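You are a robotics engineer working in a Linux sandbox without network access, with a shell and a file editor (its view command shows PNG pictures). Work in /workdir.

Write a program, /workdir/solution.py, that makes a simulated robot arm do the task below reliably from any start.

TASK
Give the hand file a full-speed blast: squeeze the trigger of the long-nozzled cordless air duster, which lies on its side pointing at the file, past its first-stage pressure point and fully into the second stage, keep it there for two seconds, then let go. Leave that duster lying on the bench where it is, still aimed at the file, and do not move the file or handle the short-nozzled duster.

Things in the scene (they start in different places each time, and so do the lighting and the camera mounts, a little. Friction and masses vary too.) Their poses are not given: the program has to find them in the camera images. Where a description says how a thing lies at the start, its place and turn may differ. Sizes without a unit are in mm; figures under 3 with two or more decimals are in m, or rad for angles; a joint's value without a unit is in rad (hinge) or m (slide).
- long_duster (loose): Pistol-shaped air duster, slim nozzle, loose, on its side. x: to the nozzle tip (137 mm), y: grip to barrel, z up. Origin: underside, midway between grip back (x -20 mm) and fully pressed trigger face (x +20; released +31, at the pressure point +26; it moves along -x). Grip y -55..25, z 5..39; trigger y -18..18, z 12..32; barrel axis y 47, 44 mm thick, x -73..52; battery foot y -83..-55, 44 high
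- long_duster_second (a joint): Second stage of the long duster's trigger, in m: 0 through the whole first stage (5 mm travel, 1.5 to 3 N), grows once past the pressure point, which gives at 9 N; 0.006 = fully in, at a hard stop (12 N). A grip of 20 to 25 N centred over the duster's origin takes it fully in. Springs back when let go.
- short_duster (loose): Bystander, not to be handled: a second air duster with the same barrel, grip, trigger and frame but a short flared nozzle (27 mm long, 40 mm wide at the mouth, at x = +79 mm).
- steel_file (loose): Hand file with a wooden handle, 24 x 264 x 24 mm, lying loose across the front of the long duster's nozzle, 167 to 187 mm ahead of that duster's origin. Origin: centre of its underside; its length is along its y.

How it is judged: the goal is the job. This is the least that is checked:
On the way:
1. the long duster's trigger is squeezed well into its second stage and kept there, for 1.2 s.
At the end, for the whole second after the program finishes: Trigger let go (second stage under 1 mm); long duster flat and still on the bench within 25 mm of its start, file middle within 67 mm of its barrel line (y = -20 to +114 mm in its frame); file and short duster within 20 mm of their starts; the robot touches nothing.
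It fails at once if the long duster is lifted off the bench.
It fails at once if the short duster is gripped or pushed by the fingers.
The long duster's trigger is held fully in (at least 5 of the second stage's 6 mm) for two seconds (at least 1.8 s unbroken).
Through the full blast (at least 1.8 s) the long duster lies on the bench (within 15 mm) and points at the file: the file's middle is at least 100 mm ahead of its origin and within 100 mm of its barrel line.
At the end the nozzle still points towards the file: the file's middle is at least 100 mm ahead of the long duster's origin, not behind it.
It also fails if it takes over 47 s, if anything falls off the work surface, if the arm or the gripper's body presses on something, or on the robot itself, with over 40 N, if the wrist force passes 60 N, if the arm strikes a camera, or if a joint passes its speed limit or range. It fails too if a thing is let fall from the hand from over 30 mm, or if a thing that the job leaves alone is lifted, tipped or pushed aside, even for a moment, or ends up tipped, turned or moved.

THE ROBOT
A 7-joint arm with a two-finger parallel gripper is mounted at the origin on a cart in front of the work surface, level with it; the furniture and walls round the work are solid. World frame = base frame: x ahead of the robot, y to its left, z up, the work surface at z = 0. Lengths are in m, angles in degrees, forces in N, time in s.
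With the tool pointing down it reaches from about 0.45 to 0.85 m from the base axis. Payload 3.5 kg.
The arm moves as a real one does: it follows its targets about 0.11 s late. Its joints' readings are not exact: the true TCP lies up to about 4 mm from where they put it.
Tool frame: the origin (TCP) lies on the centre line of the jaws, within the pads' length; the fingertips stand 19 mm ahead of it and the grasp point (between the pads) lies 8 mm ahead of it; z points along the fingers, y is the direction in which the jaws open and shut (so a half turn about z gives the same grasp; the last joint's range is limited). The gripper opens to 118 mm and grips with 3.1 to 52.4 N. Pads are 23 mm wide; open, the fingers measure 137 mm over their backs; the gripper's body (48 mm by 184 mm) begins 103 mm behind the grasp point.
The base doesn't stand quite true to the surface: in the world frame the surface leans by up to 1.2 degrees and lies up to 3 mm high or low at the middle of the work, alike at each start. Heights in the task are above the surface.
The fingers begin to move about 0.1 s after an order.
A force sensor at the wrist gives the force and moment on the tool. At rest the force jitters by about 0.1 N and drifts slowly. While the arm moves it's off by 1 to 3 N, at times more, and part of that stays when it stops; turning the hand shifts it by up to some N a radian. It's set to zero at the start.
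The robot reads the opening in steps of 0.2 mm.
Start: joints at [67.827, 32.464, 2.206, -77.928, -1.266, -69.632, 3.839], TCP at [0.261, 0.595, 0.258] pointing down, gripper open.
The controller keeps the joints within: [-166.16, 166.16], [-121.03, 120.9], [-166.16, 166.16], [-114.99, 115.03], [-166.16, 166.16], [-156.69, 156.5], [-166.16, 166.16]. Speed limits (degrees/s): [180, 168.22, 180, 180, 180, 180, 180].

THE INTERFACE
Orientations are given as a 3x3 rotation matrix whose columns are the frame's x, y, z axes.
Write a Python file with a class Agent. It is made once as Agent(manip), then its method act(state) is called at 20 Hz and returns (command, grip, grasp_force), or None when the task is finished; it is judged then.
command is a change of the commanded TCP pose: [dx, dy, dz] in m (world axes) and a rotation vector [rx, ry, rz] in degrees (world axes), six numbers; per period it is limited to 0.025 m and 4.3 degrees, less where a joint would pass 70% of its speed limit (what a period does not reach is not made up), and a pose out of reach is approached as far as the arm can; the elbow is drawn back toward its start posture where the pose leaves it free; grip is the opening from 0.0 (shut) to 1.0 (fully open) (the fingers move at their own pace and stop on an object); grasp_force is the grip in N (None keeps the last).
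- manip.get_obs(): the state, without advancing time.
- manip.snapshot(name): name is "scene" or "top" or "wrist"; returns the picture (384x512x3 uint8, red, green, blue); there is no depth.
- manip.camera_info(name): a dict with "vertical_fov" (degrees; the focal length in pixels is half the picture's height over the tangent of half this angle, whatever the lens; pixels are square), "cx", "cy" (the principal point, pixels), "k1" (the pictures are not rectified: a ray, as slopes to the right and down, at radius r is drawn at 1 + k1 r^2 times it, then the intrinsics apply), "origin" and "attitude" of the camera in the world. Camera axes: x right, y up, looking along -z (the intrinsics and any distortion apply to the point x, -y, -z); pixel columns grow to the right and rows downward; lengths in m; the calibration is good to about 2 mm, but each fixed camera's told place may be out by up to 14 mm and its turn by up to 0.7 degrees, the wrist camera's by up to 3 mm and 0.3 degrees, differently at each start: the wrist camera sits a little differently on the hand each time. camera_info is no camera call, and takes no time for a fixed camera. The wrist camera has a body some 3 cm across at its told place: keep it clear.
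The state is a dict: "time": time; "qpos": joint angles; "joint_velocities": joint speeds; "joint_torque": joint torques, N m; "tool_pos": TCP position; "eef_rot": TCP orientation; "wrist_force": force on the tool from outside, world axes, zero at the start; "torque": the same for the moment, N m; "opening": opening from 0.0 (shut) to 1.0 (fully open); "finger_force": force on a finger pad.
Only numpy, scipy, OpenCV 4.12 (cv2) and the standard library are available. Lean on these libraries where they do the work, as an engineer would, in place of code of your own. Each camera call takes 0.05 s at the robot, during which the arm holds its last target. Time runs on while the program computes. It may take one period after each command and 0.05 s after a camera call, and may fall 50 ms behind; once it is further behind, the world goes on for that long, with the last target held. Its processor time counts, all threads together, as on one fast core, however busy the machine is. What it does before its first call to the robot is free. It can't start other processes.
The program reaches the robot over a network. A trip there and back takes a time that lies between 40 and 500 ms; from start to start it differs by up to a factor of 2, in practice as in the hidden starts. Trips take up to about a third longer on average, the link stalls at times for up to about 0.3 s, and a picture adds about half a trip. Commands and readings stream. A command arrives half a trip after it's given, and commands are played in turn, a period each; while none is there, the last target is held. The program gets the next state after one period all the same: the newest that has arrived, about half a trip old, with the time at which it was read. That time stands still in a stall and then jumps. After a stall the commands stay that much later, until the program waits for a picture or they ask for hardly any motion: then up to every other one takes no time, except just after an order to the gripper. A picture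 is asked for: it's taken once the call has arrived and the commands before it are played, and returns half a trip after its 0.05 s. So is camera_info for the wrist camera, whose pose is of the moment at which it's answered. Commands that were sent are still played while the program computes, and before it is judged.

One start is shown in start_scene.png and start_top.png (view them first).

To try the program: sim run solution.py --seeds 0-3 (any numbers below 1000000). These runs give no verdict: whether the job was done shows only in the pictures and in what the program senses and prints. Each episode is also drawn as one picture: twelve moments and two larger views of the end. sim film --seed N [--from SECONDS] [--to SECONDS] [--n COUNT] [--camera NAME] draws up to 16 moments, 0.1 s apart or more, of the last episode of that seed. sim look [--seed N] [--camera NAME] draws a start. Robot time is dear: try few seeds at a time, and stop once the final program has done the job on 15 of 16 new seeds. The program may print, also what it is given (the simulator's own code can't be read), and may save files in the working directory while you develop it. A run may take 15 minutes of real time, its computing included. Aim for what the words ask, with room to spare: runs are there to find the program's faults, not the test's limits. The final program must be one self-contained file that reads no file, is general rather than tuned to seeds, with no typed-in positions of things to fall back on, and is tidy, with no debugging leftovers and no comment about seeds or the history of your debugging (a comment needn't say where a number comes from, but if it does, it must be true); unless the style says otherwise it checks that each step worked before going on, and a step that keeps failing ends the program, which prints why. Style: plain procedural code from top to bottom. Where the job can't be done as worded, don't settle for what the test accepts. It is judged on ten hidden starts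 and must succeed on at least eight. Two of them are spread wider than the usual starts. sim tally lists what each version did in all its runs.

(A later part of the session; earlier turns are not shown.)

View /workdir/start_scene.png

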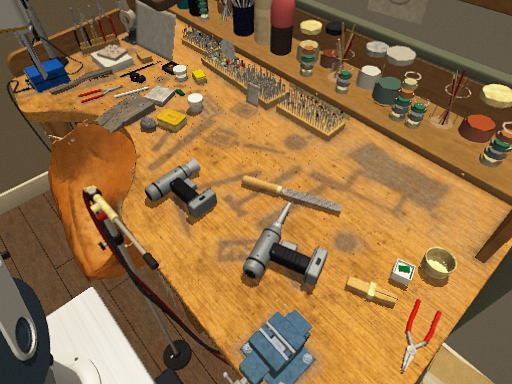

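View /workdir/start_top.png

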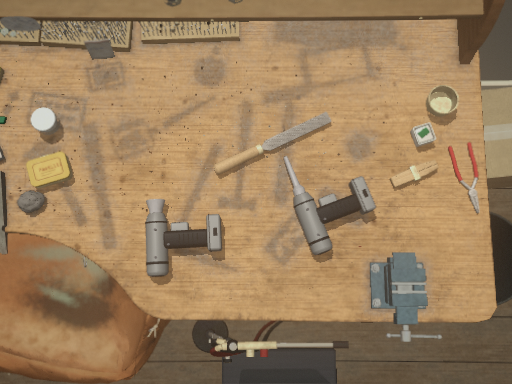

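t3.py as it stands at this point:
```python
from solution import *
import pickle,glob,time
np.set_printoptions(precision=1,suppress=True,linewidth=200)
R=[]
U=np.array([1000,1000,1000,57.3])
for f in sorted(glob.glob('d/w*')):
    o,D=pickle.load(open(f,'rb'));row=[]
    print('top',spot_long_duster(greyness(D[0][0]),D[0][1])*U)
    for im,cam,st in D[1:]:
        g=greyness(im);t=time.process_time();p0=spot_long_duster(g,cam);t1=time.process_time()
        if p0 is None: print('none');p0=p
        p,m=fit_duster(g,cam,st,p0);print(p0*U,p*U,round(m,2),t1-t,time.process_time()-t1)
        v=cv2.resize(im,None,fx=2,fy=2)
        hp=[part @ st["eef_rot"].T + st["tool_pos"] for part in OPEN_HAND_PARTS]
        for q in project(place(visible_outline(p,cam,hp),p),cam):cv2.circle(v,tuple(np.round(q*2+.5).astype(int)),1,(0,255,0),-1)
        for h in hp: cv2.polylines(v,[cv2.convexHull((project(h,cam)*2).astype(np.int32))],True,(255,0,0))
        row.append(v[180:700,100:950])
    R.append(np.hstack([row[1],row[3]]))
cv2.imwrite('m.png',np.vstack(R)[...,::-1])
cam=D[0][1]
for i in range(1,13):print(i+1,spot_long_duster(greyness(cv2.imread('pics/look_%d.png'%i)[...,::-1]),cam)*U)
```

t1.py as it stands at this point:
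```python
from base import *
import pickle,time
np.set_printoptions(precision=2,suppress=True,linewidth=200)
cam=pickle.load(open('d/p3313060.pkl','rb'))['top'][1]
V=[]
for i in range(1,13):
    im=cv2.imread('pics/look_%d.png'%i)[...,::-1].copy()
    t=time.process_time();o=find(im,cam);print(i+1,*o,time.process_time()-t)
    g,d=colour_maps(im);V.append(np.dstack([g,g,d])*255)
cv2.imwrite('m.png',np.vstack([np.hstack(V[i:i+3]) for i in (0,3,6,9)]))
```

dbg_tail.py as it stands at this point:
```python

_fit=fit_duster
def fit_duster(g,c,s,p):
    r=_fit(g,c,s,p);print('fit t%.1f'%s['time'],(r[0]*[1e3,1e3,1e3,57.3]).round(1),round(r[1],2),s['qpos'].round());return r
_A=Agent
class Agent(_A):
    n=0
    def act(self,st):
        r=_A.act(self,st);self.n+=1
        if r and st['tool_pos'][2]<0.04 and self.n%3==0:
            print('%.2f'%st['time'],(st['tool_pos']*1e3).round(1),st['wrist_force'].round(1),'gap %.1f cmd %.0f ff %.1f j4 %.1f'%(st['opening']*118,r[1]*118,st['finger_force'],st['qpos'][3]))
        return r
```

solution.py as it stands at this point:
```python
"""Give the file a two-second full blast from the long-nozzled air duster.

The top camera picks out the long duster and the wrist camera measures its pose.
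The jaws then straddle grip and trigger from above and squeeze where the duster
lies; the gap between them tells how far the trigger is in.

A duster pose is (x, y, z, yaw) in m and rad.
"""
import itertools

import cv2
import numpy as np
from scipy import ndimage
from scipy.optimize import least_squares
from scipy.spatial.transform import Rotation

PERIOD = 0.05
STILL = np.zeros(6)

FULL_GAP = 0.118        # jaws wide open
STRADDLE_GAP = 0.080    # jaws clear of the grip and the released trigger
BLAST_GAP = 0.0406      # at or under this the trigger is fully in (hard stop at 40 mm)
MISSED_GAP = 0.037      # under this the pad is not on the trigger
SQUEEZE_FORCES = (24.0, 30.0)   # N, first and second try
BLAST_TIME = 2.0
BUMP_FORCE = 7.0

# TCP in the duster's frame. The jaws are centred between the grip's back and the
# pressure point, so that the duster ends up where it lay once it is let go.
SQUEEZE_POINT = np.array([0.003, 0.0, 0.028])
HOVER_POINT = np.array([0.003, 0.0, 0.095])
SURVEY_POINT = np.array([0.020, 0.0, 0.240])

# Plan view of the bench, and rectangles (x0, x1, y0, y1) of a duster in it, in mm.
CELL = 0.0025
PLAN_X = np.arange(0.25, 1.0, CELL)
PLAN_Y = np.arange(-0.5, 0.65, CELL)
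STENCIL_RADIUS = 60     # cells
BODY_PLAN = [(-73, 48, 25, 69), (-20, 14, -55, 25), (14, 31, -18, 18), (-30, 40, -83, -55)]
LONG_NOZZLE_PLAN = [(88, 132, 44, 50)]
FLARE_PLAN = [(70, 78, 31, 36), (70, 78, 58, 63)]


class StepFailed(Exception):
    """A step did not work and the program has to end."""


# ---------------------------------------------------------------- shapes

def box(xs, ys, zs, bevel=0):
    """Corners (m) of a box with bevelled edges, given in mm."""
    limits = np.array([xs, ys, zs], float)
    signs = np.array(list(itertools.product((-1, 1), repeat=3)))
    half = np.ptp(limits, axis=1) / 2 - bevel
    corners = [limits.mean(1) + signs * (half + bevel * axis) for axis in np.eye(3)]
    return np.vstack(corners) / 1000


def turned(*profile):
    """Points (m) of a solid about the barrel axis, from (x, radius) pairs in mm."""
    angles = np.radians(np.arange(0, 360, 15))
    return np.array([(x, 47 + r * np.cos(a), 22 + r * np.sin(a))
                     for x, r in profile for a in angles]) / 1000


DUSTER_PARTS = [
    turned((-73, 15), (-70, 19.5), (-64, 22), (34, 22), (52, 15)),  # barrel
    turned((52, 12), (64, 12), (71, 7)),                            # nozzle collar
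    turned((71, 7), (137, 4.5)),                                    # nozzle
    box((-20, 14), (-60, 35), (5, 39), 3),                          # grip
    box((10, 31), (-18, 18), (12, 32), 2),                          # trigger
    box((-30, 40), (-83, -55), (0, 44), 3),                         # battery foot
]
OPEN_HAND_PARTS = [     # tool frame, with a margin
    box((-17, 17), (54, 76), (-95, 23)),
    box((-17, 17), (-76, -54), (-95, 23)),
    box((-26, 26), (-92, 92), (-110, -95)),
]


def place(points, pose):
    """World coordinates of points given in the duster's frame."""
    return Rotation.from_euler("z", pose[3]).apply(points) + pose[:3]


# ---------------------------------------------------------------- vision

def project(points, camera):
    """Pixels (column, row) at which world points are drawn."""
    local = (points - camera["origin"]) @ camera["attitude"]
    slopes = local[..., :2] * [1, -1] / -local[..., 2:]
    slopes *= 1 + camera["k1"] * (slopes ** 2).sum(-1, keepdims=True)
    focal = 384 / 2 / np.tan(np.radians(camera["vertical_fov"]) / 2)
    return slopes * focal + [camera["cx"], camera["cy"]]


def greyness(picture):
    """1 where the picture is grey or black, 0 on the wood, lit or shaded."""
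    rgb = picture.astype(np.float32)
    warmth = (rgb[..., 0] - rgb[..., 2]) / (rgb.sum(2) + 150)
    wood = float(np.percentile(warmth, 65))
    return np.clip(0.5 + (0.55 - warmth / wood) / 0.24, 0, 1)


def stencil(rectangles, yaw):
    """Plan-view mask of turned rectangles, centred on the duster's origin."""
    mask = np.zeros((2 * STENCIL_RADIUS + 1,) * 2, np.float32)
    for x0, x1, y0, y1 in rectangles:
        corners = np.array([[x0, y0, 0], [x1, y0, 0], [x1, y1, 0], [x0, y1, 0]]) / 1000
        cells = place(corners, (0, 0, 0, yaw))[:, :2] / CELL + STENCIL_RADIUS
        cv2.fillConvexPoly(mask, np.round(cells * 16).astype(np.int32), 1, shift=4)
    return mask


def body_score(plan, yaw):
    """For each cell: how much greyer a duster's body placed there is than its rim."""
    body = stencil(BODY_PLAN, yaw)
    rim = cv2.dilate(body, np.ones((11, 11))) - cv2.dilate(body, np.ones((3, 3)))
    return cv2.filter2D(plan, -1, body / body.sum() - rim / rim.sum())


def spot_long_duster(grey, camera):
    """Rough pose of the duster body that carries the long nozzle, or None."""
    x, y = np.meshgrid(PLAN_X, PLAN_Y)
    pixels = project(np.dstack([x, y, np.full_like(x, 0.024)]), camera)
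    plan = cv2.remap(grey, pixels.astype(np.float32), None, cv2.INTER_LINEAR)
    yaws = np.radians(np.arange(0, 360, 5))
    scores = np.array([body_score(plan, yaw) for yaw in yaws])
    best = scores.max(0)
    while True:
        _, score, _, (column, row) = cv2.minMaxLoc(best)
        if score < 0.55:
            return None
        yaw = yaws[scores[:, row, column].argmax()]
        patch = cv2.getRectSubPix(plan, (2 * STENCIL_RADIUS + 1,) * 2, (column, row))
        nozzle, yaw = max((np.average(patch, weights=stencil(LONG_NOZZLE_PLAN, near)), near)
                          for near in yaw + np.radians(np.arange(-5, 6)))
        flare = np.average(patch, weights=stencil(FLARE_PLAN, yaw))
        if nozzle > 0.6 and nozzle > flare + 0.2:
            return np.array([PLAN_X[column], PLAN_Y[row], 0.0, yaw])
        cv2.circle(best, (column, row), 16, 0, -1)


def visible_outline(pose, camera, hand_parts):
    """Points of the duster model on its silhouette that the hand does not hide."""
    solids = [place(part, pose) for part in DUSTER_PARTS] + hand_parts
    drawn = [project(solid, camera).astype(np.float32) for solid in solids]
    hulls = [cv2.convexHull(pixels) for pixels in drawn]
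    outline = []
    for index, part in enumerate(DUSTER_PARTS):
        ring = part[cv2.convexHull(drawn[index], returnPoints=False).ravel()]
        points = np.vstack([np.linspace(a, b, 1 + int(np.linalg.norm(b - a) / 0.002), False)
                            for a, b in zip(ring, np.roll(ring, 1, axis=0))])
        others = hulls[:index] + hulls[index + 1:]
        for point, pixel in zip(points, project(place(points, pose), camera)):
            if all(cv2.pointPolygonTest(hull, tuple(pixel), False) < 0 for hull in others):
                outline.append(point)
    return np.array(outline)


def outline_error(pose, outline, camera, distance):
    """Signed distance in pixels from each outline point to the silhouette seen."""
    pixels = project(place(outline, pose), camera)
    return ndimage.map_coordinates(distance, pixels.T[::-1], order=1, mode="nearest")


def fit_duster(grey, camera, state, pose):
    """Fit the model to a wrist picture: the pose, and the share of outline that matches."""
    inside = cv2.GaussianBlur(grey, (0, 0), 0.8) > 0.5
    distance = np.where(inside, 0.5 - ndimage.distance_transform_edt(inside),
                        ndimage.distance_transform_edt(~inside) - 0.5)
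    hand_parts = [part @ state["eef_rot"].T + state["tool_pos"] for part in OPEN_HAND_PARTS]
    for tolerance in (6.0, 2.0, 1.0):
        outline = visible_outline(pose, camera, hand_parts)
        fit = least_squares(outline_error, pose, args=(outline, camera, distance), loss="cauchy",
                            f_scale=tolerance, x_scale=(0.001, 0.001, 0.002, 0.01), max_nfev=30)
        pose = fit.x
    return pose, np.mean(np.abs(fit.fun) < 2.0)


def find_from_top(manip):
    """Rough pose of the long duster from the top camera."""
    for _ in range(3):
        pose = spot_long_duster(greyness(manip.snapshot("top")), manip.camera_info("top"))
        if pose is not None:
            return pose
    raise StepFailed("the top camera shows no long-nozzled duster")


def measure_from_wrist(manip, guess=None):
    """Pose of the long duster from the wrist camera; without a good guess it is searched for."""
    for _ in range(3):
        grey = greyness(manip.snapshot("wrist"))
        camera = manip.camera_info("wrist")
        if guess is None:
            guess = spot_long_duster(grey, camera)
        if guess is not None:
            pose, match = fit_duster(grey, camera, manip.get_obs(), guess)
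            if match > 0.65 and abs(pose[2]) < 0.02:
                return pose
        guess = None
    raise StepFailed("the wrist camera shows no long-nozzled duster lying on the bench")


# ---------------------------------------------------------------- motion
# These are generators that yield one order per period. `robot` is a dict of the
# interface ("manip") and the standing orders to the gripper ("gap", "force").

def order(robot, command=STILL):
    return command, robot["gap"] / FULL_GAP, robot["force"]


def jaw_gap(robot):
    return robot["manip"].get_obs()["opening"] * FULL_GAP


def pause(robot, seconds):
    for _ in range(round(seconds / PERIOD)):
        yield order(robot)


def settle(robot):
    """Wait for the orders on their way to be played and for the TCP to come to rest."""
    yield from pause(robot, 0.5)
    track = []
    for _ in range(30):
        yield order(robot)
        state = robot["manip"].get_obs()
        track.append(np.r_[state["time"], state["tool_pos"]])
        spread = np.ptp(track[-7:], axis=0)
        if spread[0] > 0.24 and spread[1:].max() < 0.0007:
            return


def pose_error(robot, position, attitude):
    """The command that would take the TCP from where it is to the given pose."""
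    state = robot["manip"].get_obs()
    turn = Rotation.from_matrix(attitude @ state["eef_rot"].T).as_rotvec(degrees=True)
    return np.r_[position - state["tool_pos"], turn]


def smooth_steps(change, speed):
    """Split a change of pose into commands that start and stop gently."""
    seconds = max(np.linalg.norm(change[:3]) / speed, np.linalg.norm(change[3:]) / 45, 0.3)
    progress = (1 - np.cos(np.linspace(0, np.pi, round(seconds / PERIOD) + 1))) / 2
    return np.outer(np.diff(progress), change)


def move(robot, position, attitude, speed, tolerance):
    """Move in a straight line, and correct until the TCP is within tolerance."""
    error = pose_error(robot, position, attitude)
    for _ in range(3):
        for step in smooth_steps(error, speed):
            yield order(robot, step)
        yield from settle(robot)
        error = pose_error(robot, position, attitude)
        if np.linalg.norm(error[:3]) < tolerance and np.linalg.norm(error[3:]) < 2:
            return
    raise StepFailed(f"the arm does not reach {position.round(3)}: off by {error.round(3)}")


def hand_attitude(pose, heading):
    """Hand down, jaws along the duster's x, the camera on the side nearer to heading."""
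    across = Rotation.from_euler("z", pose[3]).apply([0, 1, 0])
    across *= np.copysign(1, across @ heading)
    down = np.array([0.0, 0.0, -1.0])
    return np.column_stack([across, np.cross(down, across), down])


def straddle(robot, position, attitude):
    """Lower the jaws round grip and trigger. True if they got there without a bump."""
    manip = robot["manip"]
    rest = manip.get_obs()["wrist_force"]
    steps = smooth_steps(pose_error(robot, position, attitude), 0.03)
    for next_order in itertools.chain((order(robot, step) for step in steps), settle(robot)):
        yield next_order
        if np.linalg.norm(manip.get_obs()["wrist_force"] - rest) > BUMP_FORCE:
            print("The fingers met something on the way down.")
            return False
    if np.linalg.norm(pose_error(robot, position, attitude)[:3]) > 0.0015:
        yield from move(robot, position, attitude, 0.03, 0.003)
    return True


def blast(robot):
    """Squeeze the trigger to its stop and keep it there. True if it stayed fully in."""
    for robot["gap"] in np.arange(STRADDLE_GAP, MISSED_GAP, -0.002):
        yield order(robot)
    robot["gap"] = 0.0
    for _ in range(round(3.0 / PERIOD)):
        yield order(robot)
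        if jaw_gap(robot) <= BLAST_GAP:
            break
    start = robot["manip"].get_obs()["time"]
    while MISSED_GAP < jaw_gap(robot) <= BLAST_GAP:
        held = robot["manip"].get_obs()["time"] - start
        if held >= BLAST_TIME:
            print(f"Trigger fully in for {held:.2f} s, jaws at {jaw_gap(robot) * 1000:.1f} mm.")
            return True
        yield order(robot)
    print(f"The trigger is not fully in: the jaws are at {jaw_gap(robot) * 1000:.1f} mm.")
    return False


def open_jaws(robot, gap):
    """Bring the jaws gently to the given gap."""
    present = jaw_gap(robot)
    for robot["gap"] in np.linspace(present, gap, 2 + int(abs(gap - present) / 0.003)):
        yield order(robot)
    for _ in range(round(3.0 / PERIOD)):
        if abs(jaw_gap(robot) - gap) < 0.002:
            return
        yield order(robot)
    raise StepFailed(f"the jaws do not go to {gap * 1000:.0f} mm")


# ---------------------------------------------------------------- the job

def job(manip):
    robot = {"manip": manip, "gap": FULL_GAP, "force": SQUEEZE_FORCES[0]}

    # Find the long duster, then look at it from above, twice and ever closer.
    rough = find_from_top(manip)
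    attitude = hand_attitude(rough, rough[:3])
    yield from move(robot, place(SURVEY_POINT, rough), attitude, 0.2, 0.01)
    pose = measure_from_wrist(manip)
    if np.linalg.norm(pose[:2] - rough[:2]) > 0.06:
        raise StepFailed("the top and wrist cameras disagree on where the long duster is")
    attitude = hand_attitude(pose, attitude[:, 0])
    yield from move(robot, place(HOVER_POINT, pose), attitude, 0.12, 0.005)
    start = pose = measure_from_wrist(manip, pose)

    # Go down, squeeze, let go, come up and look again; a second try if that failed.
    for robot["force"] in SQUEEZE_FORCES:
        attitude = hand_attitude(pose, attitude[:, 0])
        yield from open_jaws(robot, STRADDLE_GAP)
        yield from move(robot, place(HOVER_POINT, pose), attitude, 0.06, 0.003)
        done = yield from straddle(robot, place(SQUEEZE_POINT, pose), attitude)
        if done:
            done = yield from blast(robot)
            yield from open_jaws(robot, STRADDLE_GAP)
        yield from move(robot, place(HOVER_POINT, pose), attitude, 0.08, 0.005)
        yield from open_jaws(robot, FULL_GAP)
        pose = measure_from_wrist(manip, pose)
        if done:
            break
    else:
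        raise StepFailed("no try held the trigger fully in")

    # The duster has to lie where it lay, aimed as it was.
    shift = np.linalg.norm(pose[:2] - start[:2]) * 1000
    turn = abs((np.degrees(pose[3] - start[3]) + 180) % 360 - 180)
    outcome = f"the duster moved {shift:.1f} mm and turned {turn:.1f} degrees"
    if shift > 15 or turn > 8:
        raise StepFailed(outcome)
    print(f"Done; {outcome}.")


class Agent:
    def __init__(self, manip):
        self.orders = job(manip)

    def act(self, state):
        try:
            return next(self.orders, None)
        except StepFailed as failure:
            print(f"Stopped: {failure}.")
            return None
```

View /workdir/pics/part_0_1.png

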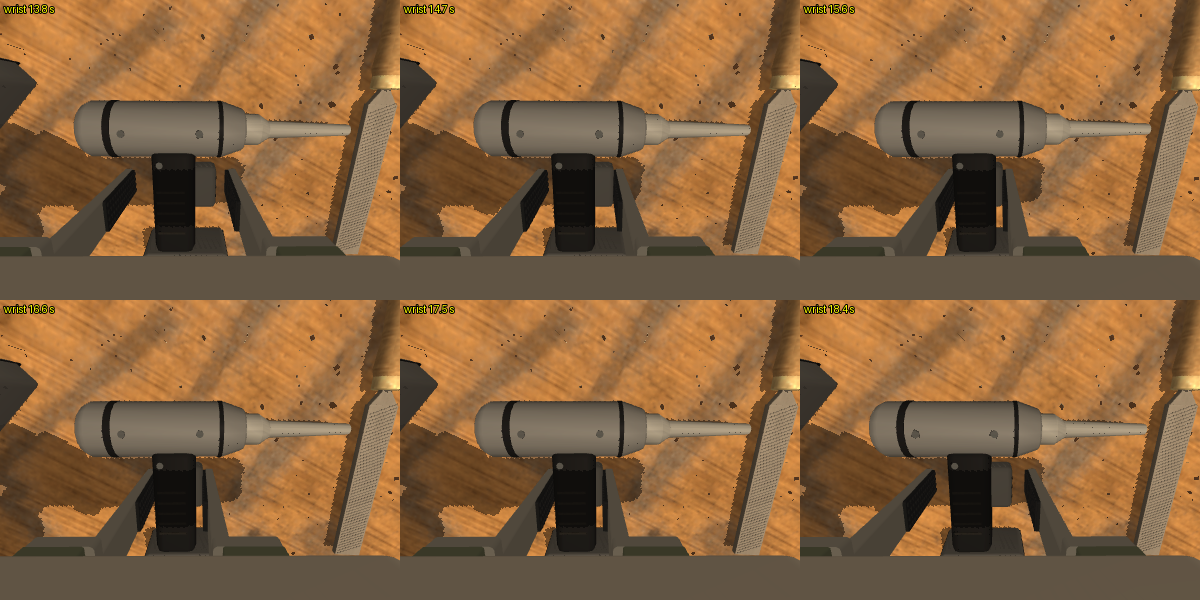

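```bash
cd /workdir; mkdir -p L; for s in $(seq 100 199); do f=$(sim look --seed $s --camera top | awk '{print $2}'); mv $f L/$s.png; done; cat > t4.py <<'E'
import solution
from solution import *
import pickle,glob
np.set_printoptions(precision=3,suppress=True,linewidth=200)
D=pickle.load(open('d/p3313060.pkl','rb'))
for a,b in (((210,343),(90,191)),((345,345),(155,266)),((405,287),(275,345))):
    s=least_squares(lambda p:np.r_[project(p,D['top'][1])-a,project(p,D['scene'][1])-b],[.3,0,.1]);print(s.x,s.fun)
cam=pickle.load(open('d/w3150944.pkl','rb'))[1][0][1]
src=open('solution.py').read().replace("        if nozzle > 0.6 and nozzle > flare + 0.2:\n            return np.array([PLAN_X[column], PLAN_Y[row], 0.0, yaw])","        LOG.append((score,nozzle,flare,PLAN_X[column],PLAN_Y[row],np.degrees(yaw)))").replace("score < 0.55","score < 0.45")
G={};exec(src,G);A=[]
for f in sorted(glob.glob('L/*')):
    G['LOG']=[];G['spot_long_duster'](greyness(cv2.imread(f)[...,::-1]),cam);L=np.array(G['LOG'])
    ok=(L[:,0]>.55)&(L[:,1]>.6)&(L[:,1]>L[:,2]+.2);i=ok.argmax()
    if ok.sum()!=1 or i>1:print(f,'\n',L)
    A.append(np.r_[int(f[2:5]),L[i],np.hypot(*L[i,3:5]),L[1-min(i,1),:3],L[2,0] if len(L)>2 else 0])
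A=np.array(A);print(A.min(0),A.max(0),sep='\n')
for k in (7,4,5):o=A[:,k].argsort();print(A[o[:4]],A[o[-3:]],sep='\n')
E
python3 t4.py
```

```text
[0.25  0.177 0.2  ] [-2.692 12.785 13.427 -5.4  ]
[ 0.248 -0.044  0.198] [-3.477 11.956 10.862 -4.019]
[ 0.355 -0.202 -0.052] [-3.387  6.371  6.821 -1.975]
[100.      0.684   0.903   0.      0.413  -0.18   13.      0.416   0.647   0.      0.265   0.494]
[199.      0.917   1.      0.366   0.693   0.35  353.      0.725   0.908   0.283   0.995   0.565]
[[193.      0.853   0.968   0.007   0.413  -0.055  14.      0.416   0.878   0.049   0.715   0.529]
 [162.      0.866   0.983   0.083   0.425  -0.007 327.      0.425   0.881   0.001   0.612   0.536]
 [194.      0.887   0.959   0.025   0.418   0.125  13.      0.436   0.859   0.036   0.48    0.525]
 [156.      0.905   0.974   0.01    0.433  -0.06  336.      0.437   0.881   0.      0.75    0.537]]
[[198.      0.875   0.973   0.      0.693   0.13   86.      0.705   0.89    0.034   0.508   0.555]
 [179.      0.887   0.995   0.      0.613   0.35  254.      0.705   0.887   0.013   0.778   0.552]
 [140.      0.909   0.991   0.022   0.675   0.265 226.      0.725   0.892   0.044   0.576   0.546]]
[[193.      0.853   0.968   0.007   0.413  -0.055  14.      0.416   0.878   0.049   0.715   0.529]
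 [126.      0.877   0.984   0.      0.415   0.308 314.      0.517   0.902   0.028   0.609   0.538]
 [194.      0.887   0.959   0.025   0.418   0.125  13.      0.436   0.859   0.036   0.48    0.525]
 [162.      0.866   0.983   0.083   0.425  -0.007 327.      0.425   0.881   0.001   0.612   0.536]]
[[183.      0.788   0.965   0.023   0.685   0.01  196.      0.685   0.887   0.082   0.5     0.529]
 [144.      0.811   0.976   0.008   0.688  -0.052 192.      0.69    0.824   0.019   0.511   0.531]
 [198.      0.875   0.973   0.      0.693   0.13   86.      0.705   0.89    0.034   0.508   0.555]]
[[103.      0.887   0.997   0.      0.548  -0.18  108.      0.576   0.892   0.009   0.563   0.526]
 [166.      0.878   0.982   0.      0.578  -0.172  75.      0.603   0.896   0.069   0.501   0.56 ]
 [118.      0.893   0.975   0.      0.598  -0.14  105.      0.614   0.878   0.      0.82    0.549]
 [159.      0.886   0.982   0.022   0.578  -0.13  127.      0.592   0.869   0.      0.725   0.516]]
[[155.      0.917   0.997   0.      0.47    0.323 310.      0.57    0.906   0.016   0.645   0.536]
 [137.      0.89    1.      0.005   0.54    0.33  269.      0.633   0.887   0.117   0.5     0.515]
 [179.      0.887   0.995   0.      0.613   0.35  254.      0.705   0.887   0.013   0.778   0.552]]
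```

```bash
cd /workdir; sed -i 's/^BLAST_GAP = 0.0406 /BLAST_GAP = 0.0402 /' solution.py; sed -i 's/self.n%3==0/self.n%10==0/; s/^_fit=fit_duster/np.set_printoptions(suppress=True,linewidth=200)\n_fit=fit_duster/' dbg_tail.py; cat solution.py dbg_tail.py > dbg.py; cat >> dbg.py <<'E'
import pickle
_B=Agent
class Agent(_B):
    log=[]
    def act(self,st):
        r=_B.act(self,st);self.log.append(st)
        if r is None: pickle.dump(self.log,open('d/log.pkl','wb'))
        return r
E
sim run dbg.py --seeds 193
```

```text
seed 193: ran (23.63 s, 1.01 s of it while the program computed)
  peaks (forces smoothed over 0.04 s; joint_speed as a share of its limit): {'wrist_N': 10.8, 'joint_speed': 0.16}
  printed:
    fit t6.5 [422.9 -58.7  -4.8  16.5] 1.0 [  22.   23.  -35. -104.   15.  -58.   55.]
    fit t9.2 [422.7 -59.3  -4.   16.6] 0.96 [  20.   36.  -34. -115.   32.  -38.   39.]
    13.34 [426.3 -57.7  35.3] [1.7 0.8 0.3] gap 80.0 cmd 80 ff 0.0 j4 -114.7
    13.83 [426.2 -58.   25.2] [1.6 0.9 0.1] gap 80.0 cmd 80 ff 0.0 j4 -114.8
    14.34 [426.2 -58.6  24.9] [ 1.2  0.7 -0.2] gap 80.0 cmd 80 ff 0.0 j4 -114.8
    14.83 [426.2 -58.5  24.9] [ 1.3  0.6 -0. ] gap 77.7 cmd 62 ff 0.0 j4 -114.8
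    15.33 [426.3 -58.5  24.9] [ 2.6  1.2 -0.1] gap 57.8 cmd 42 ff 0.8 j4 -114.8
    15.84 [424.6 -59.2  24.7] [-1.5  1.4  8.8] gap 39.4 cmd 0 ff 24.0 j4 -114.9
    16.33 [424.6 -59.2  24.7] [-0.2  1.7  8.5] gap 39.4 cmd 0 ff 24.0 j4 -114.9
    16.83 [424.6 -59.2  24.7] [-0.   1.8  8.4] gap 39.4 cmd 0 ff 24.0 j4 -114.9
    17.32 [424.6 -59.2  24.7] [-0.3  1.8  8.5] gap 39.4 cmd 0 ff 24.0 j4 -114.9
    Trigger fully in for 2.01 s, jaws at 39.4 mm.
    17.83 [424.6 -59.2  24.7] [-0.2  1.7  8.5] gap 39.4 cmd 42 ff 24.0 j4 -114.9
    18.34 [425.2 -59.3  24.7] [3.9 1.4 2. ] gap 48.7 cmd 71 ff 1.2 j4 -114.9
    18.84 [425.1 -59.3  24.7] [ 1.6  0.8 -0.1] gap 77.7 cmd 80 ff 0.0 j4 -114.9
    19.34 [423.6 -61.3  26.2] [ 1.8  0.9 -0.8] gap 80.0 cmd 80 ff 0.0 j4 -114.9
    fit t22.2 [420.6 -60.6  -4.   16.7] 0.95 [  26.   42.  -44. -112.   42.  -43.   30.]
    Done; the duster moved 2.5 mm and turned 0.1 degrees.
seed 193 drawn, picture: /workdir/pics/film_8_193.png
1 run
```

```bash
cd /workdir; python3 - <<'E'
s=open('solution.py').read()
def rep(a,b):
    global s
    assert s.count(a)==1,a
    s=s.replace(a,b)
rep('''    wood = float(np.percentile(warmth, 65))
''','''    middle = warmth[48:240, 128:384]
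    wood = float(np.percentile(middle, 60))
''')
rep('''    for robot["gap"] in np.arange(STRADDLE_GAP, MISSED_GAP, -0.002):
''','''    for gap in np.arange(STRADDLE_GAP, MISSED_GAP, -0.002):
        robot["gap"] = gap
''')
rep('''    for robot["gap"] in np.linspace(present, gap, 2 + int(abs(gap - present) / 0.003)):
''','''    for step in np.linspace(present, gap, 2 + int(abs(gap - present) / 0.003))[1:]:
        robot["gap"] = step
''')
rep('''    for robot["force"] in SQUEEZE_FORCES:
''','''    for force in SQUEEZE_FORCES:
        robot["force"] = force
''')
rep("position, attitude), 0.03)","position, attitude), 0.02)")
rep("ends up where it lay once","ends up near where it lay once")
rep("BLAST_TIME = 2.0\nBUMP_FORCE = 7.0","BLAST_TIME = 2.0                # s\nBUMP_FORCE = 7.0                # N at the wrist, ends a descent")
s=s.replace("open_jaws","set_jaws")
open('solution.py','w').write(s)
E
python3 t4.py | sed -n 4,8p; python3 t3.py | head -15;  sed -i 's/self.n%10==0/self.n%20==0/' dbg_tail.py; cat solution.py dbg_tail.py > dbg.py; sim run dbg.py --seeds 9,103,126,140
```

View /workdir/pics/film_8_193.png

```text
[100.      0.675   0.899   0.      0.413  -0.18   13.      0.416   0.638   0.      0.264   0.493]
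[199.      0.917   1.      0.341   0.693   0.35  353.      0.725   0.911   0.281   0.986   0.565]
[[193.      0.854   0.968   0.007   0.413  -0.055  14.      0.416   0.878   0.05    0.715   0.529]
 [162.      0.871   0.981   0.054   0.425  -0.007 327.      0.425   0.879   0.001   0.603   0.537]
 [194.      0.887   0.954   0.017   0.418   0.125  13.      0.436   0.865   0.035   0.48    0.527]
top [525.  282.5   0.  287. ]
[535.  282.5   0.  289. ] [537.7 283.2  -0.6 287.7] 1.0 0.49897436399999995 0.06355880900000033
[537.5 280.    0.  289. ] [539.  281.8  -0.7 287.5] 1.0 0.4918994280000004 0.0673379909999996
[537.5 285.    0.  288. ] [538.8 284.8   0.5 287.5] 0.95 0.40401707100000017 0.061626487999999924
[537.5 285.    0.  288. ] [538.5 284.4   0.8 287.7] 0.99 0.40663439199999996 0.06108023699999965
top [542.5  -7.5   0.   53. ]
[527.5 -12.5   0.   53. ] [527.9 -13.3  -2.6  53.8] 1.0 0.3808268840000002 0.059280955999999385
[527.5 -12.5   0.   60. ] [527.6 -12.9  -2.9  54.5] 0.91 0.39083809999999986 0.054021352000000356
[525. -15.   0.  53.] [525.2 -13.4  -3.6  54.1] 0.93 0.3815240630000005 0.05485650199999981
[527.5 -12.5   0.   53. ] [527.5 -13.1  -1.9  53.9] 0.87 0.3747758179999998 0.050780249000000666
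top [580. 340.   0. 225.]
[580. 340.   0. 225.] [581.  340.1   0.7 224.2] 1.0 0.3911754320000007 0.05436931099999942
[575. 340.   0. 225.] [578.4 338.1  -1.  224.2] 0.99 0.4147736499999999 0.05487881200000011
[580.  342.5   0.  225. ] [580.6 339.9   1.9 224.2] 0.95 0.3803459519999999 0.061491336999999646
[580. 340.   0. 225.] [580.6 339.1   0.3 224.2] 0.96 0.38838020900000014 0.05904122499999964
seed 9: ran (23.91 s, 1.07 s of it while the program computed)
  peaks (forces smoothed over 0.04 s; joint_speed as a share of its limit): {'wrist_N': 10.73, 'joint_speed': 0.15}
  printed:
    fit t6.0 [527.4 -12.9  -2.9  53.8] 1.0 [ 14.  27. -14. -92.   7. -62.  35.]
    fit t8.7 [527.4 -13.2  -2.6  53.9] 0.86 [   9.   35.   -9. -105.    8.  -41.   31.]
    14.17 [529.4 -10.8  27.6] [-0.9 -0.6 -0.3] gap 80.0 cmd 80 ff 0.0 j4 -107.5
    15.18 [529.4 -10.7  26.2] [-0.5 -0.6 -0.2] gap 80.0 cmd 70 ff 0.0 j4 -107.5
    16.18 [529.3 -10.8  26.2] [-3.3 -3.6  2.1] gap 45.2 cmd 0 ff 11.3 j4 -107.5
    17.18 [528.7 -11.5  26. ] [-3.1 -2.8  8.2] gap 39.4 cmd 0 ff 24.0 j4 -107.6
    18.18 [528.7 -11.5  26. ] [-3.2 -2.9  8.2] gap 39.4 cmd 0 ff 24.0 j4 -107.6
    Trigger fully in for 2.02 s, jaws at 39.4 mm.
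    19.18 [529.6 -10.2  25.7] [-1.  -0.8  0.1] gap 67.3 cmd 80 ff 0.0 j4 -107.6
    fit t22.5 [527.8 -13.   -2.4  54. ] 0.88 [   8.   34.   -9. -106.    7.  -41.   32.]
    Done; the duster moved 0.5 mm and turned 0.0 degrees.
seed 103: ran (25.11 s, 1.18 s of it while the program computed)
  peaks (forces smoothed over 0.04 s; joint_speed as a share of its limit): {'wrist_N': 7.46, 'joint_speed': 0.18}
  printed:
    fit t7.0 [ 577.9 -176.2   -7.5  110.2] 1.0 [ -4.  29.  -8. -88.   4. -63. -33.]
    fit t9.7 [ 579.2 -176.4   -5.   110.5] 0.99 [-11.  39.  -4. -95.   3. -46. -37.]
    15.39 [ 578.1 -173.5   24.3] [-0.3 -0.3 -0.1] gap 80.0 cmd 80 ff 0.0 j4 -97.1
    16.39 [ 578.1 -173.5   23.1] [-0.2 -0.3  0. ] gap 80.0 cmd 72 ff 0.0 j4 -97.1
    17.39 [ 578.  -173.1   22.9] [-1.6  2.8  1.9] gap 46.2 cmd 0 ff 2.1 j4 -97.2
    18.38 [ 578.5 -174.3   23. ] [-0.5  0.   4. ] gap 39.4 cmd 0 ff 24.0 j4 -97.2
    19.39 [ 578.2 -174.1   23. ] [ 3.3 -3.6  3.8] gap 39.4 cmd 0 ff 24.0 j4 -97.1
    Trigger fully in for 2.00 s, jaws at 39.4 mm.
    20.39 [ 576.9 -171.5   22.6] [ 0.2 -0.4 -0.2] gap 67.9 cmd 80 ff 0.0 j4 -97.2
    fit t23.7 [ 577.6 -175.4   -6.   110.4] 0.97 [-13.  39.  -1. -95.   1. -46. -35.]
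    Done; the duster moved 1.8 mm and turned 0.1 degrees.
seed 126: ran (22.41 s, 1.06 s of it while the program computed)
  peaks (forces smoothed over 0.04 s; joint_speed as a share of its limit): {'wrist_N': 10.8, 'joint_speed': 0.14}
  printed:
    fit t4.4 [406.4 303.8  -2.8 314.4] 0.98 [  43.   21.   -8. -100.    3.  -59.  -10.]
    fit t7.1 [406.5 303.2  -0.  314.2] 0.95 [  45.   32.   -7. -109.    6.  -38.   -9.]
    12.19 [409.4 300.7  36. ] [-0.  -0.1  0.1] gap 80.0 cmd 80 ff 0.0 j4 -111.2
    13.20 [409.5 300.7  28.5] [-0.1 -0.3  0.4] gap 80.0 cmd 80 ff 0.0 j4 -111.3
    14.19 [409.5 300.7  28.5] [-0.2 -0.2  0.4] gap 63.2 cmd 46 ff 0.0 j4 -111.3
    15.20 [408.6 301.9  28.4] [-2.5  1.   8.1] gap 39.4 cmd 0 ff 24.0 j4 -111.3
    16.18 [408.6 301.9  28.4] [-2.5  1.1  8.1] gap 39.6 cmd 0 ff 24.0 j4 -111.3
    Trigger fully in for 2.01 s, jaws at 39.6 mm.
    17.19 [409.1 301.5  28.4] [ 4.2 -6.1  4.8] gap 43.5 cmd 66 ff 6.5 j4 -111.3
    18.20 [409.1 301.5  28.3] [ 0.2  0.1 -0.2] gap 80.0 cmd 80 ff 0.0 j4 -111.3
    fit t21.0 [406.1 304.5   0.2 314.1] 0.95 [  45.   32.   -7. -109.    6.  -39.  -10.]
    Done; the duster moved 1.3 mm and turned 0.1 degrees.
seed 140: ran (23.6 s, 1.12 s of it while the program computed)
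  peaks (forces smoothed over 0.04 s; joint_speed as a share of its limit): {'wrist_N': 12.65, 'joint_speed': 0.18}
  printed:
    fit t5.3 [668.5 263.1   1.  228.2] 1.0 [ 28.  40.  -7. -68.   5. -72.  63.]
    fit t8.3 [668.6 262.7   2.7 228.1] 0.98 [ 24.  48.  -0. -74.   0. -58.  66.]
    14.12 [666.  260.2  30.7] [0.6 0.6 0.1] gap 80.0 cmd 80 ff 0.0 j4 -77.1
    15.12 [665.9 260.2  30.4] [0.8 0.6 0.2] gap 73.1 cmd 60 ff 0.0 j4 -77.1
    16.10 [666.8 261.2  30.3] [1.1 2.1 6.1] gap 39.6 cmd 0 ff 23.8 j4 -77.2
    17.10 [666.8 261.2  30.2] [0.4 1.3 5.9] gap 39.6 cmd 0 ff 23.9 j4 -77.2
    Trigger fully in for 2.02 s, jaws at 39.6 mm.
    18.12 [666.9 261.3  30.2] [0.1 0.4 5.9] gap 39.6 cmd 51 ff 23.9 j4 -77.2
    19.11 [665.7 260.5  29.8] [0.8 0.8 0. ] gap 78.9 cmd 80 ff 0.0 j4 -77.2
    fit t22.2 [668.9 263.1   2.7 228.4] 0.98 [ 22.  47.   3. -75.  -3. -58.  68.]
    Done; the duster moved 0.4 mm and turned 0.3 degrees.
seed 9 drawn, picture: /workdir/pics/film_12_9.png
seed 103 drawn, picture: /workdir/pics/film_12_103.png
seed 126 drawn, picture: /workdir/pics/film_12_126.png
seed 140 drawn, picture: /workdir/pics/film_12_140.png
4 run
```

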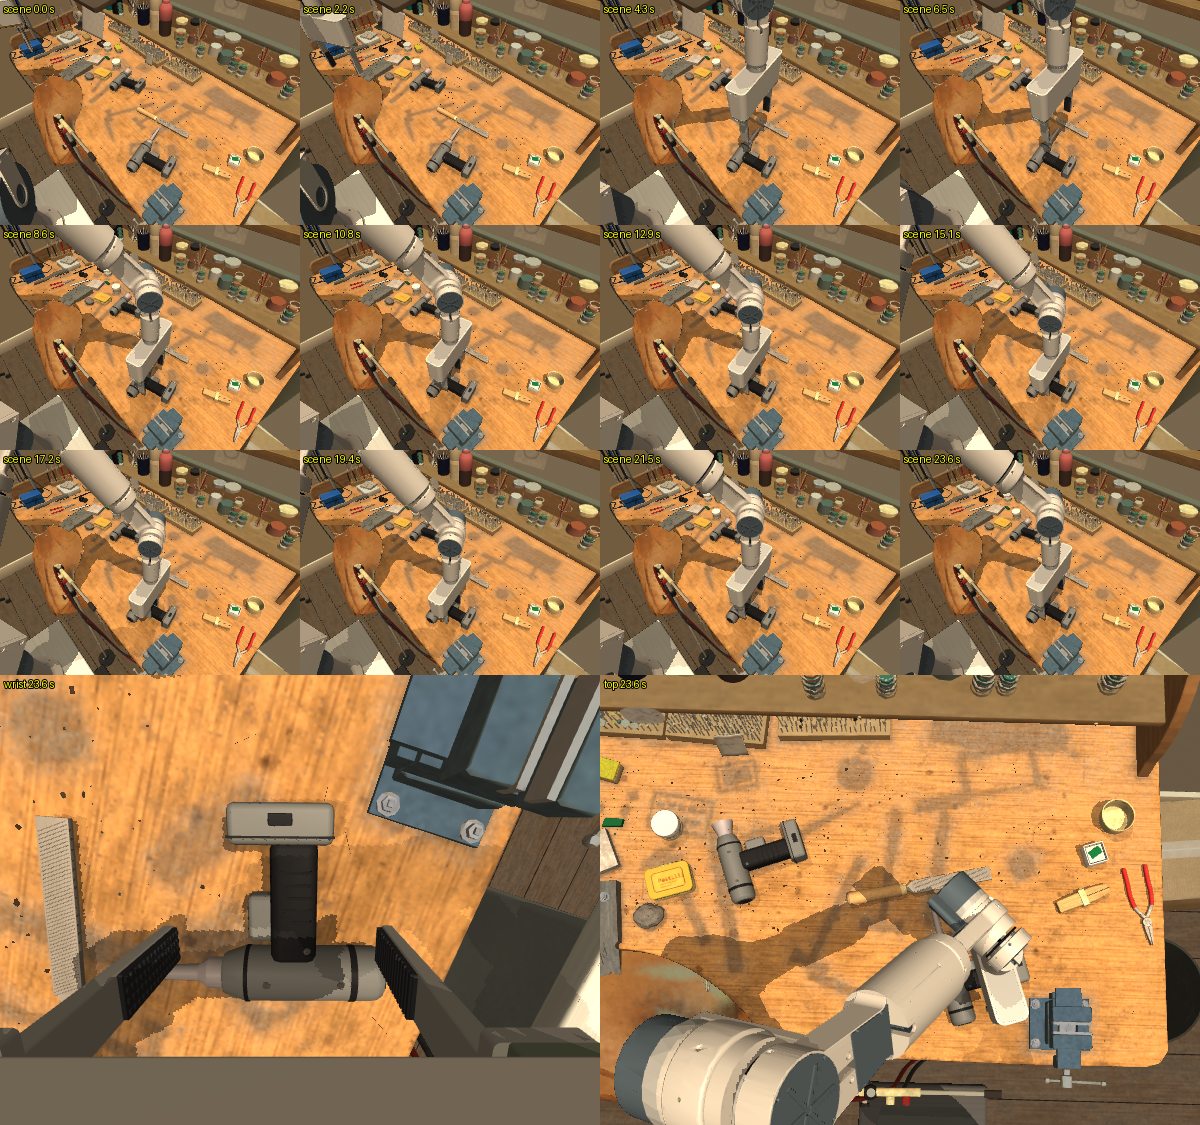

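```bash
cd /workdir; grep -n "middle\|set_jaws\|^BLAST" solution.py; sim run solution.py --seeds 5000-5007
```

```text
22:BLAST_GAP = 0.0402      # at or under this the trigger is fully in (hard stop at 40 mm)
25:BLAST_TIME = 2.0                # s
101:    middle = warmth[48:240, 128:384]
102:    wood = float(np.percentile(middle, 60))
307:def set_jaws(robot, gap):
340:        yield from set_jaws(robot, STRADDLE_GAP)
345:            yield from set_jaws(robot, STRADDLE_GAP)
347:        yield from set_jaws(robot, FULL_GAP)
seed 5000: ran (24.22 s, 0.95 s of it while the program computed)
  peaks (forces smoothed over 0.04 s; joint_speed as a share of its limit): {'wrist_N': 16.96, 'joint_speed': 0.16}
  printed:
    Trigger fully in for 2.00 s, jaws at 39.6 mm.
    Done; the duster moved 2.5 mm and turned 0.2 degrees.
seed 5001: ran (24.92 s, 1.07 s of it while the program computed)
  peaks (forces smoothed over 0.04 s; joint_speed as a share of its limit): {'wrist_N': 7.9, 'joint_speed': 0.17}
  printed:
    Trigger fully in for 2.04 s, jaws at 39.6 mm.
    Done; the duster moved 0.8 mm and turned 0.2 degrees.
seed 5002: ran (22.2 s, 0.95 s of it while the program computed)
  peaks (forces smoothed over 0.04 s; joint_speed as a share of its limit): {'wrist_N': 6.52, 'joint_speed': 0.13}
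  printed:
    Trigger fully in for 2.00 s, jaws at 39.6 mm.
    Done; the duster moved 3.0 mm and turned 0.1 degrees.
seed 5003: ran (24.27 s, 0.96 s of it while the program computed)
  peaks (forces smoothed over 0.04 s; joint_speed as a share of its limit): {'wrist_N': 10.16, 'joint_speed': 0.14}
  printed:
    Trigger fully in for 2.04 s, jaws at 39.6 mm.
    Done; the duster moved 3.5 mm and turned 0.2 degrees.
seed 5004: ran (24.04 s, 1.01 s of it while the program computed)
  peaks (forces smoothed over 0.04 s; joint_speed as a share of its limit): {'wrist_N': 10.57, 'joint_speed': 0.16}
  printed:
    Trigger fully in for 2.01 s, jaws at 39.4 mm.
    Done; the duster moved 0.7 mm and turned 0.2 degrees.
seed 5005: ran (24.17 s, 1.15 s of it while the program computed)
  peaks (forces smoothed over 0.04 s; joint_speed as a share of its limit): {'wrist_N': 8.72, 'joint_speed': 0.16}
  printed:
    Trigger fully in for 2.05 s, jaws at 39.6 mm.
    Done; the duster moved 0.6 mm and turned 0.2 degrees.
seed 5006: ran (22.87 s, 0.94 s of it while the program computed)
  peaks (forces smoothed over 0.04 s; joint_speed as a share of its limit): {'wrist_N': 7.36, 'joint_speed': 0.14}
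  printed:
    Trigger fully in for 2.00 s, jaws at 39.6 mm.
    Done; the duster moved 3.1 mm and turned 0.1 degrees.
seed 5007: ran (24.37 s, 1.01 s of it while the program computed)
  peaks (forces smoothed over 0.04 s; joint_speed as a share of its limit): {'wrist_N': 15.28, 'joint_speed': 0.17}
  printed:
    Trigger fully in for 2.05 s, jaws at 39.6 mm.
    Done; the duster moved 6.2 mm and turned 0.3 degrees.
seed 5000 drawn, picture: /workdir/pics/film_20_5000.png
seed 5001 drawn, picture: /workdir/pics/film_20_5001.png
seed 5002 drawn, picture: /workdir/pics/film_20_5002.png
seed 5003 drawn, picture: /workdir/pics/film_20_5003.png
seed 5004 drawn, picture: /workdir/pics/film_20_5004.png
seed 5005 drawn, picture: /workdir/pics/film_20_5005.png
seed 5006 drawn, picture: /workdir/pics/film_20_5006.png
seed 5007 drawn, picture: /workdir/pics/film_20_5007.png
8 run
```

```bash
cd /workdir; sim run solution.py --seeds 5008-5015 | grep -v "drawn\|printed"; sim tally; sim film --seed 5007 --from 14.5 --to 21 --n 9 --camera wrist | awk '{print $2}' | xargs -I{} cp {} z.png; python3 -c "
import cv2,glob,numpy as np
I=[cv2.resize(cv2.imread(glob.glob('pics/film_*_%d.png'%s)[0])[675:,:600],(400,300)) for s in range(5000,5016)]
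cv2.imwrite('m.png',np.vstack([np.hstack(I[i:i+4]) for i in (0,4,8,12)]))"
```

View /workdir/m.png

View /workdir/z.png

```text
seed 5008: ran (22.87 s, 0.99 s of it while the program computed)
  peaks (forces smoothed over 0.04 s; joint_speed as a share of its limit): {'wrist_N': 11.86, 'joint_speed': 0.19}
    Trigger fully in for 2.04 s, jaws at 39.6 mm.
    Done; the duster moved 1.5 mm and turned 0.2 degrees.
seed 5009: ran (24.26 s, 1.1 s of it while the program computed)
  peaks (forces smoothed over 0.04 s; joint_speed as a share of its limit): {'wrist_N': 5.13, 'joint_speed': 0.15}
    Trigger fully in for 2.05 s, jaws at 39.6 mm.
    Done; the duster moved 0.6 mm and turned 0.3 degrees.
seed 5010: ran (24.37 s, 1.02 s of it while the program computed)
  peaks (forces smoothed over 0.04 s; joint_speed as a share of its limit): {'wrist_N': 8.87, 'joint_speed': 0.16}
    Trigger fully in for 2.00 s, jaws at 39.6 mm.
    Done; the duster moved 2.3 mm and turned 0.2 degrees.
seed 5011: ran (22.44 s, 1.12 s of it while the program computed)
  peaks (forces smoothed over 0.04 s; joint_speed as a share of its limit): {'wrist_N': 10.74, 'joint_speed': 0.14}
    Trigger fully in for 2.00 s, jaws at 39.6 mm.
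    Done; the duster moved 1.1 mm and turned 0.2 degrees.
seed 5012: ran (23.6 s, 0.98 s of it while the program computed)
  peaks (forces smoothed over 0.04 s; joint_speed as a share of its limit): {'wrist_N': 7.73, 'joint_speed': 0.19}
    Trigger fully in for 2.01 s, jaws at 39.6 mm.
    Done; the duster moved 2.1 mm and turned 0.2 degrees.
seed 5013: ran (23.25 s, 1.06 s of it while the program computed)
  peaks (forces smoothed over 0.04 s; joint_speed as a share of its limit): {'wrist_N': 12.99, 'joint_speed': 0.13}
    Trigger fully in for 2.00 s, jaws at 39.6 mm.
    Done; the duster moved 1.3 mm and turned 0.3 degrees.
seed 5014: ran (22.22 s, 0.95 s of it while the program computed)
  peaks (forces smoothed over 0.04 s; joint_speed as a share of its limit): {'wrist_N': 8.56, 'joint_speed': 0.13}
    Trigger fully in for 2.01 s, jaws at 39.6 mm.
    Done; the duster moved 0.9 mm and turned 0.1 degrees.
seed 5015: ran (24.37 s, 1.01 s of it while the program computed)
  peaks (forces smoothed over 0.04 s; joint_speed as a share of its limit): {'wrist_N': 7.35, 'joint_speed': 0.23}
    Trigger fully in for 2.05 s, jaws at 39.4 mm.
    Done; the duster moved 0.9 mm and turned 0.2 degrees.
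8 run
version 1, probe.py: 2 runs, on seeds 0-1; peak wrist force 0 N, highest fall 0 mm, largest shift of a thing to be left alone 0 mm
version 2, probe.py: 3 runs, on seeds 9-11; peak wrist force 2 N, highest fall 0 mm, largest shift of a thing to be left alone 0 mm
version 3, dbg.py: 2 runs, on seeds 1-2; peak wrist force 13 N, highest fall 0 mm, largest shift of a thing to be left alone 4 mm
version 4, dbg.py: 1 runs, on seeds 193; peak wrist force 11 N, highest fall 0 mm, largest shift of a thing to be left alone 3 mm
version 5, dbg.py: 4 runs, on seeds 9,103,126,140; peak wrist force 13 N, highest fall 0 mm, largest shift of a thing to be left alone 2 mm
version 6, solution.py as it stands: 16 runs, on seeds 5000-5015; peak wrist force 17 N, highest fall 0 mm, largest shift of a thing to be left alone 7 mm
```

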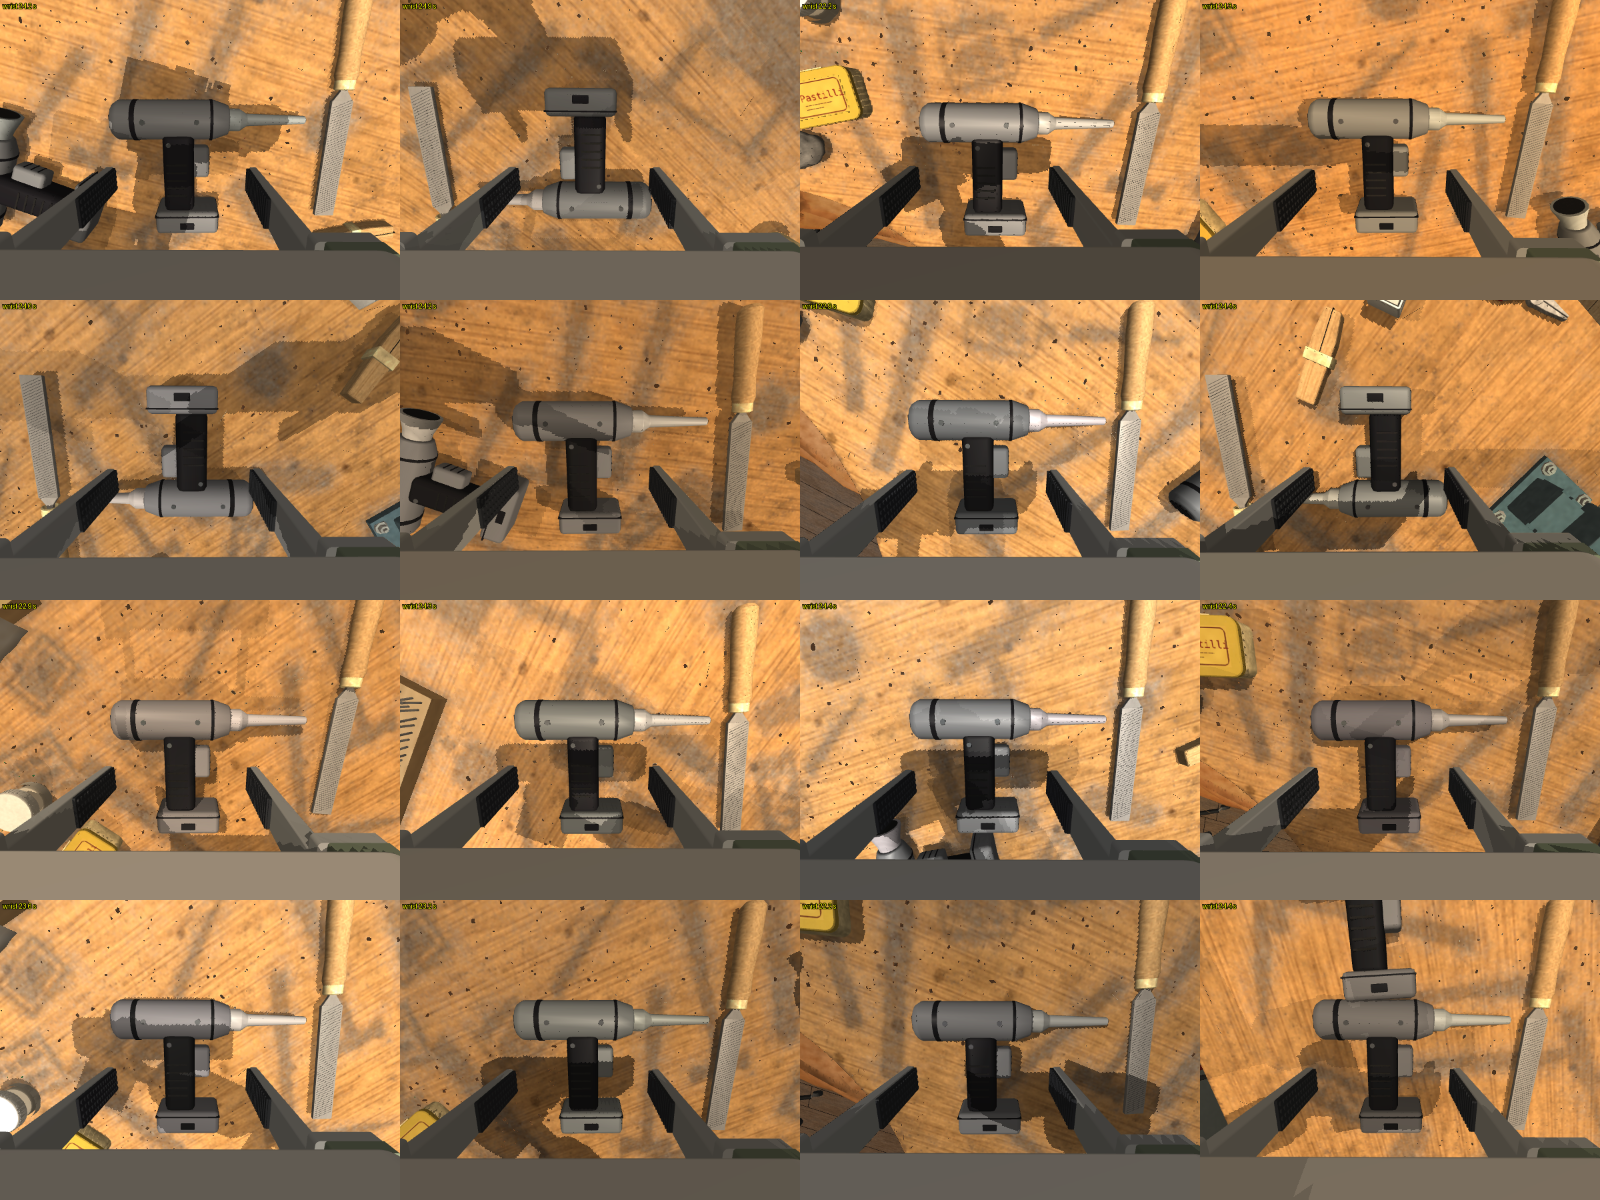

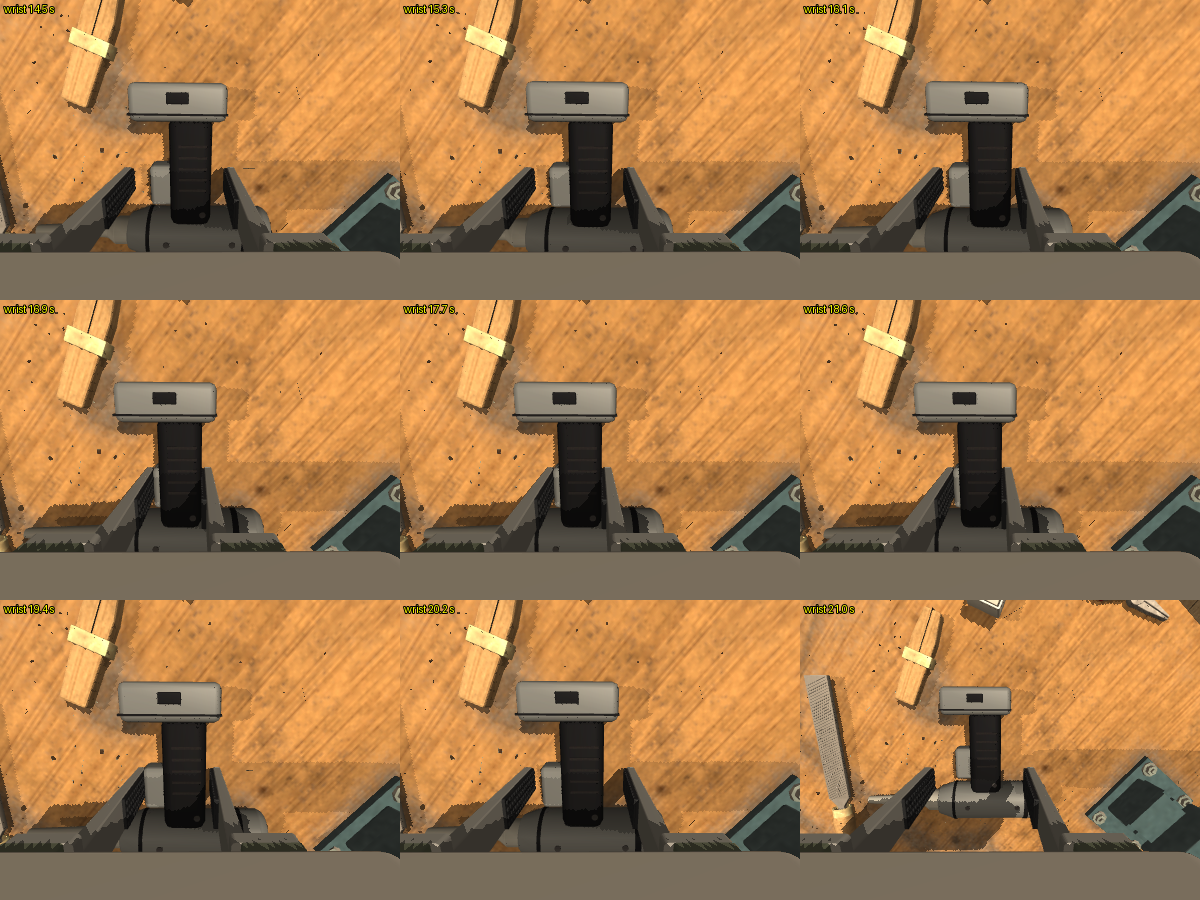

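```bash
cd /workdir; rm -rf base.py probe.py dbg.py dbg_tail.py t1.py t2.py t3.py t4.py m.png z.png d L __pycache__; ls; sim tally | tail -1
```

```text
pics
solution.py
start_scene.png
start_top.png
version 6, solution.py as it stands: 16 runs, on seeds 5000-5015; peak wrist force 17 N, highest fall 0 mm, largest shift of a thing to be left alone 7 mm
```

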